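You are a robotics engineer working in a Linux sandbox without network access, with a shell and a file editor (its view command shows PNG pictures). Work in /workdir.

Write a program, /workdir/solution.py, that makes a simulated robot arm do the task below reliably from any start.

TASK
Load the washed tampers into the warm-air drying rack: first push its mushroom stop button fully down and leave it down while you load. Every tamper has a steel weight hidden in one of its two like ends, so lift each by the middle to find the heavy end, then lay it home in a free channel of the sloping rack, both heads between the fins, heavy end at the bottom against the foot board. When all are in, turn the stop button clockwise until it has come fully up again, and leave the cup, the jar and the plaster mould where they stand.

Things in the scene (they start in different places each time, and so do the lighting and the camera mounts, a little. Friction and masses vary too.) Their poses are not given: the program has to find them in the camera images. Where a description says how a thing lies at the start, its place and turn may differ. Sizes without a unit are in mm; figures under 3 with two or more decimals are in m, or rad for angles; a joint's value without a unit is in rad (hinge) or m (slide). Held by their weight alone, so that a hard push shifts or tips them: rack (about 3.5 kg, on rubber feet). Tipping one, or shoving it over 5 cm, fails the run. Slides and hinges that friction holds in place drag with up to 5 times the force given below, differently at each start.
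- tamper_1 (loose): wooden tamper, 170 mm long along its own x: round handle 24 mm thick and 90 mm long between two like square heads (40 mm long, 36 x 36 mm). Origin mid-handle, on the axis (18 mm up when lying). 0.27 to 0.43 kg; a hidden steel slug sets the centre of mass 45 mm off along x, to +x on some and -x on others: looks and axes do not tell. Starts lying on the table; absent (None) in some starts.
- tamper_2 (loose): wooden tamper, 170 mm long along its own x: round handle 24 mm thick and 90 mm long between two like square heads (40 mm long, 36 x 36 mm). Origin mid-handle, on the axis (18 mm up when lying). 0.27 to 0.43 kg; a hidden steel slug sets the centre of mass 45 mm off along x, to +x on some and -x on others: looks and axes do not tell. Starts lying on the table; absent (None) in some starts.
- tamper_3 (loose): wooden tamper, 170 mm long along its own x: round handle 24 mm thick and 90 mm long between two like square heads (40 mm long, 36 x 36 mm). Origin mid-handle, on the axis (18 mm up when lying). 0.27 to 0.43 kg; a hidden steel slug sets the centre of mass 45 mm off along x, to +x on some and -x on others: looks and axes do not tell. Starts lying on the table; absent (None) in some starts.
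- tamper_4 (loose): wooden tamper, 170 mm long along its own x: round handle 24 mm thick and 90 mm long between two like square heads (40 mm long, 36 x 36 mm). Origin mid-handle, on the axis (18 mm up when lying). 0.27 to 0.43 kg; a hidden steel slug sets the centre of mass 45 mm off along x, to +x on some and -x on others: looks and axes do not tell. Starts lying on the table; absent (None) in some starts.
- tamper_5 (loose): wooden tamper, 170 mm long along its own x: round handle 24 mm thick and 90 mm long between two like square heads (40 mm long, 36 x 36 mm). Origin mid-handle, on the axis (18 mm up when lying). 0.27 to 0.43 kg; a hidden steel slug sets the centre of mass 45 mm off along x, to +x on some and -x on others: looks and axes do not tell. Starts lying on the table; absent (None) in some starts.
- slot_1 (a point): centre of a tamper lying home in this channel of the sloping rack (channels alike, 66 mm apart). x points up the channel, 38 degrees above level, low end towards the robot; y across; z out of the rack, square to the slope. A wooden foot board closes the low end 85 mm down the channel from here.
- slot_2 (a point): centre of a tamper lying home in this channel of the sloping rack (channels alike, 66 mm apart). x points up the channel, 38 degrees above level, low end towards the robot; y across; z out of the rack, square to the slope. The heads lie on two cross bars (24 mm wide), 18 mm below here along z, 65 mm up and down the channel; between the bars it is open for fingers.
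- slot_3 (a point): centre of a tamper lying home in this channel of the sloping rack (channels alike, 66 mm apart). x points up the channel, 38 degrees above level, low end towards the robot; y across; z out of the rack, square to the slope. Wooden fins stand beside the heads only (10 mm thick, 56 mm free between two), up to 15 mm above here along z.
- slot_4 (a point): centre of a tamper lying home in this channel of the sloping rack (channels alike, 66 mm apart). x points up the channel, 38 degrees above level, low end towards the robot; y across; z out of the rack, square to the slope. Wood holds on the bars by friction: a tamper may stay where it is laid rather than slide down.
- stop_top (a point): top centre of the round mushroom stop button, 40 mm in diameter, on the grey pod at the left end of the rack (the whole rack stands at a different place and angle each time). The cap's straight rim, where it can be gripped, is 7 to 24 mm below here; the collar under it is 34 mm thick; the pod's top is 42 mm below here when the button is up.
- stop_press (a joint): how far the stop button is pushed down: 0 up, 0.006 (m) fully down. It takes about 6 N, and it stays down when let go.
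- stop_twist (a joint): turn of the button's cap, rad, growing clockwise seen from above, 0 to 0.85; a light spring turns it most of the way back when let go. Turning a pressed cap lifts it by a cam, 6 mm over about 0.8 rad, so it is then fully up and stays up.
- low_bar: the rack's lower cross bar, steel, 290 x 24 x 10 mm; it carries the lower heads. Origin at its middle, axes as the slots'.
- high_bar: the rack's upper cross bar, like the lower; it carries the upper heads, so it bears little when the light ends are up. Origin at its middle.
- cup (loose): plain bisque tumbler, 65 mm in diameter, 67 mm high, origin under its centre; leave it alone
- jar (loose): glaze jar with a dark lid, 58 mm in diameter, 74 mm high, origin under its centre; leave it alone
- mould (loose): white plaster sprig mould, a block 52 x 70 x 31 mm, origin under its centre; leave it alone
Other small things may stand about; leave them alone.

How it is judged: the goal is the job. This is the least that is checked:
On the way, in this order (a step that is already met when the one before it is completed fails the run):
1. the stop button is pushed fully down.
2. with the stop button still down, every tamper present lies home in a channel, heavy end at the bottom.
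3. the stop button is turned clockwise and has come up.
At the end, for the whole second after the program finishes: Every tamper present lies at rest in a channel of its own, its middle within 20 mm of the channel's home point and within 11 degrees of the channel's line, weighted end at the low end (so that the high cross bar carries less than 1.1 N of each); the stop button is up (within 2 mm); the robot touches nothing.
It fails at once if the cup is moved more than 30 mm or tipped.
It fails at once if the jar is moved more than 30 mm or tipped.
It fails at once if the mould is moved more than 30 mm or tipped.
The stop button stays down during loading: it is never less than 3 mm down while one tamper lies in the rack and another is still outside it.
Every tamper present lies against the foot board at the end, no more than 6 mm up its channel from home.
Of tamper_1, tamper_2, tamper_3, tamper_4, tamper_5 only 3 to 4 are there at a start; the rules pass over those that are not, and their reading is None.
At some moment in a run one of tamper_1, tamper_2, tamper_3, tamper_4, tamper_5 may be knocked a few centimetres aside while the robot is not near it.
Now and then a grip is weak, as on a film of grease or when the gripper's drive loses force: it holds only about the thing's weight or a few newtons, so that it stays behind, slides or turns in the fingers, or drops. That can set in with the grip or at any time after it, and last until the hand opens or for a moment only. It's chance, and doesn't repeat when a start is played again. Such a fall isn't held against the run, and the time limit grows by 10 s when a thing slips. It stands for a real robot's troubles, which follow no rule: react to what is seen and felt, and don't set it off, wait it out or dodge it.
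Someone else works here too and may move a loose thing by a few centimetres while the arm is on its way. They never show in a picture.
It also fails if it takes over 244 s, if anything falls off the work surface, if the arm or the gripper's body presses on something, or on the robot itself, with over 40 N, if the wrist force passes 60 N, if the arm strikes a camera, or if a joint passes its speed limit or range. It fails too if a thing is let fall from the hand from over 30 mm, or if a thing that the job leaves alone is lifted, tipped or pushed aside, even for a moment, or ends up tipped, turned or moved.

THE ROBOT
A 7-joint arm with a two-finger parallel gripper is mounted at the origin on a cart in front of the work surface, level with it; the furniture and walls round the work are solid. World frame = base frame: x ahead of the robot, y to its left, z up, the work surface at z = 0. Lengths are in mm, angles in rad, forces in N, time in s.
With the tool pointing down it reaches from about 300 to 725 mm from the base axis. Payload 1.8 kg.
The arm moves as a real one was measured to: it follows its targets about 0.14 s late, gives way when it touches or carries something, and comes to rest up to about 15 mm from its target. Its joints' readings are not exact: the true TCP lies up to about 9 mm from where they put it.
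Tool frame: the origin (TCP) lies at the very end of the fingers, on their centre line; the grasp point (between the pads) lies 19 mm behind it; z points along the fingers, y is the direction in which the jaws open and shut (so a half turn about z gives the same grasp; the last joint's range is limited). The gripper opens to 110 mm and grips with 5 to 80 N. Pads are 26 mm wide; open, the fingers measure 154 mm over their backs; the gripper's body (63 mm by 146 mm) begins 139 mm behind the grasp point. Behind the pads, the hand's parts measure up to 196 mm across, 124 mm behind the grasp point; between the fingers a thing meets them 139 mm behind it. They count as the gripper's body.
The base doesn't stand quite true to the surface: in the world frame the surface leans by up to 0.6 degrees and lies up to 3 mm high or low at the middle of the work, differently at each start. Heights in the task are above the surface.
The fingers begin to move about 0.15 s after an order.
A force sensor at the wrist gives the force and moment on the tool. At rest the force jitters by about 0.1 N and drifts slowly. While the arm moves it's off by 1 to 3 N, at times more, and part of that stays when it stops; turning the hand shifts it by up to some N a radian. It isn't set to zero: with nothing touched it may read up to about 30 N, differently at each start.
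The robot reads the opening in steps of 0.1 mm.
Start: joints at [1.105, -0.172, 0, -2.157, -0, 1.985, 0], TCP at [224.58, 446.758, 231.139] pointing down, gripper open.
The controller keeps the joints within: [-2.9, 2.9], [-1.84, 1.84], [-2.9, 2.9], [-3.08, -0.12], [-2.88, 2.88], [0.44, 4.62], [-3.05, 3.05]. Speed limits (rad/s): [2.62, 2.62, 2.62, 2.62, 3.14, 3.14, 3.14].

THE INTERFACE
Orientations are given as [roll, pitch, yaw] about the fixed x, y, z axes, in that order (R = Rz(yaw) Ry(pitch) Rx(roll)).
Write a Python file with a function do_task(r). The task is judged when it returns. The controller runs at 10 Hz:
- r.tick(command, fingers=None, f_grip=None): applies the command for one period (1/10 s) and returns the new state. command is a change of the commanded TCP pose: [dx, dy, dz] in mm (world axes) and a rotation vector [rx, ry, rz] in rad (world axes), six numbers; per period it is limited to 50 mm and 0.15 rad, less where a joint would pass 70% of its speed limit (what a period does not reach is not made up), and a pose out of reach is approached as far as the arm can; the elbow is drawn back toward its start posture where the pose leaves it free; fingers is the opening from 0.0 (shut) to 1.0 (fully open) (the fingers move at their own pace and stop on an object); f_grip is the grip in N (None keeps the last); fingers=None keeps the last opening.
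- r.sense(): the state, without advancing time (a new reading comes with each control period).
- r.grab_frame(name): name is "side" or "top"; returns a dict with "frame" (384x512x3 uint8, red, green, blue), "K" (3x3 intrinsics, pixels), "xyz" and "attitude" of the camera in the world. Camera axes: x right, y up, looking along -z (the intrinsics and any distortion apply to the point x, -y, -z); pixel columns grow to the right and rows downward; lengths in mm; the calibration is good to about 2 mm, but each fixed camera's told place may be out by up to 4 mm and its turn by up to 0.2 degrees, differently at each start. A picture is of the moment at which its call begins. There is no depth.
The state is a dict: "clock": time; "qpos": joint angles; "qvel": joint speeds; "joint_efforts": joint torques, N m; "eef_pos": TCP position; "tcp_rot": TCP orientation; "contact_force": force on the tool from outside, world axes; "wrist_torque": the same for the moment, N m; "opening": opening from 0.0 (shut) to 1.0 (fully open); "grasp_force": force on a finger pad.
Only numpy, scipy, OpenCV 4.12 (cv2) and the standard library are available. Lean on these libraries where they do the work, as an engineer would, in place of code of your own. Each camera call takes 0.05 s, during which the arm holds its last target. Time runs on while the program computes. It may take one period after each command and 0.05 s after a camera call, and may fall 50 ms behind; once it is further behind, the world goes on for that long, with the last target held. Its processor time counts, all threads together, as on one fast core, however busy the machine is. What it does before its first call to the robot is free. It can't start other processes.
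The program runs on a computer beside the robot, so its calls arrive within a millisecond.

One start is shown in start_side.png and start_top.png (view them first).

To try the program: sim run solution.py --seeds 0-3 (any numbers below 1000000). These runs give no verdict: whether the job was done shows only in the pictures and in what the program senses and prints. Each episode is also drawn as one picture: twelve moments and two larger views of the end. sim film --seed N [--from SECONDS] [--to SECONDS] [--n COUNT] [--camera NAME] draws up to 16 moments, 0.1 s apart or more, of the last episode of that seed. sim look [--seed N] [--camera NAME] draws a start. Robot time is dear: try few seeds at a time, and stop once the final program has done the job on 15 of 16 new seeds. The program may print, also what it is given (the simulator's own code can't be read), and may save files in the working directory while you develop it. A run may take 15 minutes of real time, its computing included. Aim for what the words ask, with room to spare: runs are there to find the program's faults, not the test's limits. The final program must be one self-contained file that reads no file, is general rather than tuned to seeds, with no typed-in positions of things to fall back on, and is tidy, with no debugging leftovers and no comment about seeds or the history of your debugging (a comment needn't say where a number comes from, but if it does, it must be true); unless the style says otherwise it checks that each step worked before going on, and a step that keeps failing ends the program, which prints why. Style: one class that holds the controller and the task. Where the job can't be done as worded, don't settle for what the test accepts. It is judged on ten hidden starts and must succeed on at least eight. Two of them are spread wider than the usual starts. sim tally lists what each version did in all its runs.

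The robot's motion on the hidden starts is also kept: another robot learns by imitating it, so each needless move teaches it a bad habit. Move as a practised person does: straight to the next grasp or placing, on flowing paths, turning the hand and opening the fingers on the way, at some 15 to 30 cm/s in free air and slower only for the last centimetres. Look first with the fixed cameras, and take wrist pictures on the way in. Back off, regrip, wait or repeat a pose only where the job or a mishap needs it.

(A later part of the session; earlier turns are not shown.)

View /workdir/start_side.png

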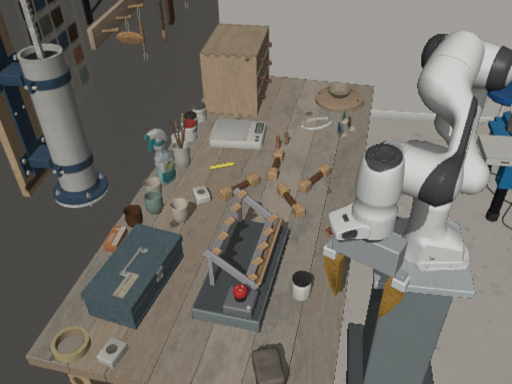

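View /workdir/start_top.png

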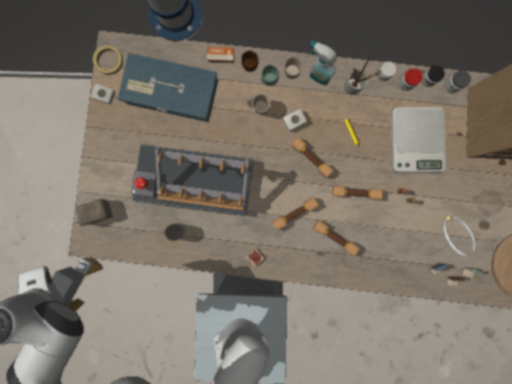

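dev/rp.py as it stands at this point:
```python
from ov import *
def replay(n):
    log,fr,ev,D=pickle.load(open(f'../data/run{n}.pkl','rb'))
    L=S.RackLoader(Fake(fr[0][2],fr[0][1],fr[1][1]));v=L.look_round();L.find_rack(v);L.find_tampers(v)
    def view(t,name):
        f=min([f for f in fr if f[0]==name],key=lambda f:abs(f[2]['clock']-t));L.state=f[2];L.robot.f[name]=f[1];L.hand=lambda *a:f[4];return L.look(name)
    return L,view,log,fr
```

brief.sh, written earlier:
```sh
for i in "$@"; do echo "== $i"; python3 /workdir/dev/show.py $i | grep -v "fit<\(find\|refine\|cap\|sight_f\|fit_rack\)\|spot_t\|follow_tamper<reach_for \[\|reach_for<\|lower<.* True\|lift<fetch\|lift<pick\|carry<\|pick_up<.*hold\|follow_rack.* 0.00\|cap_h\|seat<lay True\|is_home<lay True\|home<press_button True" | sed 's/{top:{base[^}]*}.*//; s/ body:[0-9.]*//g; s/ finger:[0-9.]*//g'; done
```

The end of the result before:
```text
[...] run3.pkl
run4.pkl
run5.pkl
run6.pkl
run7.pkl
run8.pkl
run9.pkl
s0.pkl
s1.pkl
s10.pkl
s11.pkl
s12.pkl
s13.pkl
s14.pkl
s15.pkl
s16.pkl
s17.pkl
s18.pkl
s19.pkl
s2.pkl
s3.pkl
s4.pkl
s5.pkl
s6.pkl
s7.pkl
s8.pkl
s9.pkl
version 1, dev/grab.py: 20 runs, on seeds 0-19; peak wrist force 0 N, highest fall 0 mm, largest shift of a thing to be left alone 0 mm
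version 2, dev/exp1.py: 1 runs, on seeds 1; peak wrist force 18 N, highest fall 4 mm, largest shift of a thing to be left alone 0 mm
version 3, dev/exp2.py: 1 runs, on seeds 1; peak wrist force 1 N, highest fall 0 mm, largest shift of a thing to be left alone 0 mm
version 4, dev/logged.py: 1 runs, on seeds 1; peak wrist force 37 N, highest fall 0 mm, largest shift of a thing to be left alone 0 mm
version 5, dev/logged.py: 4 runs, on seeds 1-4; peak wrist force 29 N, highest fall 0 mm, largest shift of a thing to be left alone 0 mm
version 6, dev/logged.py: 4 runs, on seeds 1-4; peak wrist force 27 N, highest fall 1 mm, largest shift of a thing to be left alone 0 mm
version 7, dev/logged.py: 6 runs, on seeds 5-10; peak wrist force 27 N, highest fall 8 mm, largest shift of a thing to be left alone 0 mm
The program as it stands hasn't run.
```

```bash
cd /workdir/dev; export OMP_NUM_THREADS=1 OPENBLAS_NUM_THREADS=1; cat offline.py | head -30; cat > pal.py <<'E'
from rp import *
for n in range(1,11):
    L,view,log,fr=replay(n)
    for c in('top','side'):
        print(n,c,' '.join('%s%s'%(k,S.tints(np.float32(L.palette[c][k]))) for k in('head','handle','wood','base','steel','finger')), 'table',np.median(S.plan_view(L.cameras[c],L.cameras[c].image,0)[1][60:130,60:160].reshape(-1,3),0))
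E
python3 pal.py; bash brief.sh 7 | head -30; bash brief.sh 6 | head -30
```

```text
import sys,time,json;sys.path.insert(0,'/workdir')
from c import *
import solution as S
np.set_printoptions(suppress=True,precision=2,linewidth=200)
class Fake:
    def __init__(s,state,top,side): s.s=state;s.f=dict(top=top,side=side)
    def sense(s): return s.s
    def grab_frame(s,n): return s.f[n]
def start(i):
    d=load(i);L=S.RackLoader(Fake(d['s'],d['top'][0],d['side'][0]));v=L.look_round();L.find_rack(v);return L,v
if __name__=='__main__':
  G,P=json.load(open('rack.json'));P=np.array(P).reshape(20,2,4)
  for i in range(20):
    t=time.process_time();L,v=start(i);t1=time.process_time()
    o=np.mean(L.homes,0)[:2];cap=L.cap_height(v[1]);t2=time.process_time()
    L.lying=L.spot_tampers(v[0]);t3=time.process_time();sp=L.spot_tampers(v[1]);t4=time.process_time()
    L.find_tampers(v);ly=L.lying;t5=time.process_time()
    print(i,o-P[i].mean(0)[:2],round(L.rack_yaw*150-P[i,:,2].mean(),1),L.camera_shift['side'][:2]*2-(P[i,0]-P[i,1])[:2],'cap %.1f'%cap,len(ly),len(sp),np.array(ly)[:,2],np.diff([t,t1,t2,t3,t4,t5]))
    L.lying=ly
    print('    ',[(round(float(np.linalg.norm((q[0]-s)*(1,1,0,65))),1),q[1],L.refine_tamper(v[1:],s+[25,20,0,.2])[1]) for s in ly for q in [L.refine_tamper(v[1:],s)]])
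1 top head[ 8.19  4.17 15.33] handle[10.89  7.95 12.5 ] wood[ 8.11  4.04 14.55] base[-0.27 -0.49 13.75] steel[ 0.74  0.   14.72] finger[ 0.   0.  14.8] table [ 3.7   1.94 14.97]
1 side head[ 5.49  2.67 15.09] handle[ 8.43  6.52 12.95] wood[ 5.51  2.8  14.69] base[-0.45 -0.54 14.23] steel[ 0.1  -0.13 14.41] finger[ 0.   0.  14.8] table [ 2.29  1.23 15.32]
2 top head[ 7.69  3.98 15.23] handle[11.11  8.05 12.9 ] wood[ 6.94  3.81 14.54] base[-0.85 -0.44 14.03] steel[ 0.5   0.2  14.98] finger[ 0.   0.  14.8] table [ 3.09  1.68 15.15]
2 side head[ 4.83  2.32 15.06] handle[ 8.04  6.07 13.53] wood[ 4.82  2.33 15.15] base[-1.21 -0.58 14.04] steel[-0.07 -0.09 15.25] finger[ 0.   0.  14.8] table [ 1.69  0.89 15.32]
3 top head[ 6.75  3.61 15.53] handle[ 9.8   7.27 13.08] wood[ 6.22  3.34 14.71] base[-0.66 -0.16 13.82] steel[ 0.52  0.84 14.86] finger[ 0.   0.  14.8] table [ 2.68  1.57 15.13]
3 side head[ 4.77  2.49 15.18] handle[ 8.02  6.28 13.21] wood[ 4.83  2.55 14.61] base[-0.66 -0.32 13.83] steel[ 0.13  0.32 13.79] finger[ 0.   0.  14.8] table [ 1.82  1.02 15.22]
4 top head[ 6.15  2.34 15.33] handle[10.74  7.96 13.38] wood[ 6.51  3.62 14.59] base[-0.5  -0.9  13.98] steel[ 0.    0.37 15.18] finger[ 0.   0.  14.8] table [ 2.93  1.52 15.37]
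4 side head[ 4.34  1.99 14.72] handle[ 6.83  5.16 13.74] wood[ 5.04  2.79 14.6 ] base[-0.12 -0.44 14.03] steel[ 0.24  0.43 14.09] finger[ 0.   0.  14.8] table [ 1.93  1.01 15.34]
5 top head[ 6.37  2.25 15.25] handle[11.11  8.15 12.72] wood[ 6.77  3.52 14.5 ] base[ 0.   0.  13.7] steel[ 0.73  0.97 15.06] finger[ 0.   0.  14.8] table [ 3.46  1.89 15.26]
5 side head[ 5.07  2.83 14.17] handle[ 8.29  6.33 12.94] wood[ 5.24  2.67 14.82] base[ 0.    0.14 14.17] steel[ 0.71  0.92 14.11] finger[ 0.   0.  14.8] table [ 2.15  1.22 15.64]
6 top head[ 4.82  1.14 15.11] handle[ 7.59  5.54 13.27] wood[ 6.22  3.42 14.39] base[-0.43  0.34 13.65] steel[ 0.18  0.63 14.84] finger[ 0.   0.  14.8] table [ 2.58  1.49 14.96]
6 side head[ 4.64  2.41 14.97] handle[ 8.12  6.29 13.21] wood[ 4.73  2.73 14.66] base[-0.81  0.   13.76] steel[-0.32  0.32 14.39] finger[ 0.   0.  14.8] table [ 1.49  0.9  15.32]
7 top head[ 6.65  2.79 15.08] handle[11.25  8.41 12.64] wood[ 7.27  4.03 14.24] base[-0.88 -0.35 13.56] steel[ 0.29 -0.12 14.62] finger[ 0.   0.  14.8] table [ 2.78  1.52 14.94]
7 side head[ 4.27  2.14 14.81] handle[ 7.35  5.48 13.93] wood[ 4.76  2.41 14.97] base[-0.86 -0.39 14.35] steel[ 0.18 -0.07 14.08] finger[ 0.   0.  14.8] table [ 1.43  0.72 15.73]
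8 top head[ 5.74  1.16 15.44] handle[11.85  9.11 12.98] wood[ 7.6   4.29 14.74] base[ 0.38  0.   13.94] steel[ 0.63  0.34 15.41] finger[ 0.   0.  14.8] table [ 3.99  2.11 15.34]
8 side head[ 5.07  2.61 15.06] handle[ 6.38  4.84 13.86] wood[ 5.09  3.01 14.89] base[ 0.68  0.27 14.19] steel[ 0.69  0.36 14.9 ] finger[ 0.   0.  14.8] table [ 2.45  1.31 15.49]
9 top head[ 6.86  3.24 15.31] handle[11.11  8.42 12.85] wood[ 7.1   4.02 14.56] base[-0.85 -0.17 13.65] steel[ 0.   -0.31 14.9 ] finger[ 0.   0.  14.8] table [ 2.98  1.61 15.19]
9 side head[ 4.41  2.3  15.38] handle[ 5.6   4.38 13.86] wood[ 4.77  2.76 14.92] base[-0.34  0.14 14.23] steel[ 0.   -0.1  14.94] finger[ 0.   0.  14.8] table [ 1.71  0.93 15.62]
10 top head[ 7.67  4.27 15.47] handle[ 8.93  6.8  13.17] wood[ 6.74  3.93 14.62] base[ 0.12 -0.14 14.05] steel[ 0.16  0.2  15.04] finger[ 0.   0.  14.8] table [ 3.25  1.87 15.17]
10 side head[ 4.74  2.59 14.89] handle[ 5.51  3.97 13.72] wood[ 4.48  2.35 14.69] base[ 0.56  0.13 14.23] steel[ 0.82  0.49 14.45] finger[ 0.   0.  14.8] table [ 2.26  1.18 15.22]
== 7
8.2 heavy_lever<lift 43.67
10.9 fit<sight_load ([-2.4 -1.2  0.2  3.2 -3.1  0. ], {top:{head:0.88 handle:0.95} side:{head:0.77 handle:1.00}})
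17.9 follow_tamper<reach_for None
20.9 take_stock<load_next None
23.6 follow_tamper<reach_for None
26.7 take_stock<load_next None
29.8 follow_tamper<reach_for None
32.6 take_stock<load_next None
35.5 follow_tamper<reach_for None
38.8 take_stock<load_next None
41.6 follow_tamper<reach_for None
44.9 take_stock<load_next None
47.8 follow_tamper<reach_for None
51.0 take_stock<load_next None
53.9 follow_tamper<reach_for None
57.1 take_stock<load_next None
60.0 follow_tamper<reach_for None
63.2 take_stock<load_next None
66.0 follow_tamper<reach_for None
== 6
7.5 heavy_lever<lift -52.65
9.8 fit<sight_load ([-2.  -0.7 -0.2  6.3 -1.8 -0. ], {top:{head:0.47 handle:0.96} side:{head:0.92 handle:1.00}})
9.8 fit<sight_load ([-1.9 -1.2 -0.5 12.9 -3.2 -0.3], {top:{head:0.50 handle:0.98} side:{head:0.92 handle:1.00}})
9.8 fit<sight_load ([-1.9 -1.2 -0.3  8.1 -4.2 -0.6], {top:{head:0.40 handle:1.00} side:{head:0.90 handle:0.96}})
9.8 fit<sight_load ([ -1.9  -0.9  -0.3  16.5 -14.5  -0.5], {top:{head:0.31 handle:1.00} side:{head:0.81 handle:0.90}})
9.8 fit<sight_load ([ -0.5  -0.9  -0.2  -0.5 -21.2  -0.5], {top:{head:0.17} side:{head:0.33 handle:0.69}})
9.8 fit<sight_load ([-1.9 -1.  -0.4 28.9 -1.1 -0. ], {top:{head:0.41 handle:0.98} side:{head:0.95 handle:0.98}})
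9.8 fit<sight_load ([ -1.9  -0.8  -0.4 -19.4  -2.4  -0. ], {top:{head:0.47 handle:0.97} side:{head:0.93 handle:1.00}})
9.8 sight_load<carry None
9.8 free_place<set_down [ 555.4 -318.     0.4]
15.9 set_down<load_next True
18.5 heavy_lever<lift -55.79
21.4 fit<sight_load ([-1.3 -0.8  0.1  2.  -1.9 -0. ], {top:{head:0.49 handle:1.00} side:{head:0.95 handle:1.00}})
21.4 fit<sight_load ([-1.6 -0.6  0.9  9.6 -3.3 -0.3], {top:{head:0.49 handle:1.00} side:{head:0.95 handle:1.00}})
21.4 fit<sight_load ([-1.4 -0.8 -0.   8.3 -6.3 -0.6], {top:{head:0.41 handle:1.00} side:{head:0.94 handle:1.00}})
21.4 fit<sight_load ([ -1.4  -0.7  -0.1  19.6 -17.   -0.6], {top:{head:0.29 handle:1.00} side:{head:0.93 handle:1.00}})
21.4 fit<sight_load ([ -1.1  -1.4   0.5   2.6 -17.4  -0.8], {top:{head:0.28 handle:1.00} side:{head:0.60 handle:0.82}})
21.4 fit<sight_load ([-1.5 -0.7  0.9 27.8 -1.  -0. ], {top:{head:0.49 handle:1.00} side:{head:0.95 handle:1.00}})
21.4 fit<sight_load ([ -1.4  -0.8   0.2 -23.9  -1.7  -0. ], {top:{head:0.49 handle:1.00} side:{head:0.94 handle:1.00}})
21.4 sight_load<carry None
21.4 free_place<set_down [ 555.4 -318.     0.4]
27.2 set_down<load_next True
29.9 heavy_lever<lift -56.07
32.8 fit<sight_load ([-1.4 -0.6  0.8  2.1 -1.5 -0. ], {top:{head:0.51 handle:1.00} side:{head:0.97 handle:1.00}})
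32.8 fit<sight_load ([-1.6 -0.7  0.7 10.  -3.7 -0.3], {top:{head:0.51 handle:1.00} side:{head:0.97 handle:1.00}})
32.8 fit<sight_load ([-1.3 -0.5  0.5  8.1 -6.1 -0.6], {top:{head:0.43 handle:0.98} side:{head:0.96 handle:1.00}})
32.8 fit<sight_load ([ -1.6  -0.6   0.7  19.6 -15.3  -0.6], {top:{head:0.33 handle:1.00} side:{head:0.95 handle:1.00}})
32.8 fit<sight_load ([ -1.   -1.3   0.4   3.2 -17.4  -0.8], {top:{head:0.32 handle:0.97} side:{head:0.61 handle:0.88}})
32.8 fit<sight_load ([-1.4 -1.   0.3 28.  -1.6 -0. ], {top:{head:0.51 handle:1.00} side:{head:0.97 handle:1.00}})
```

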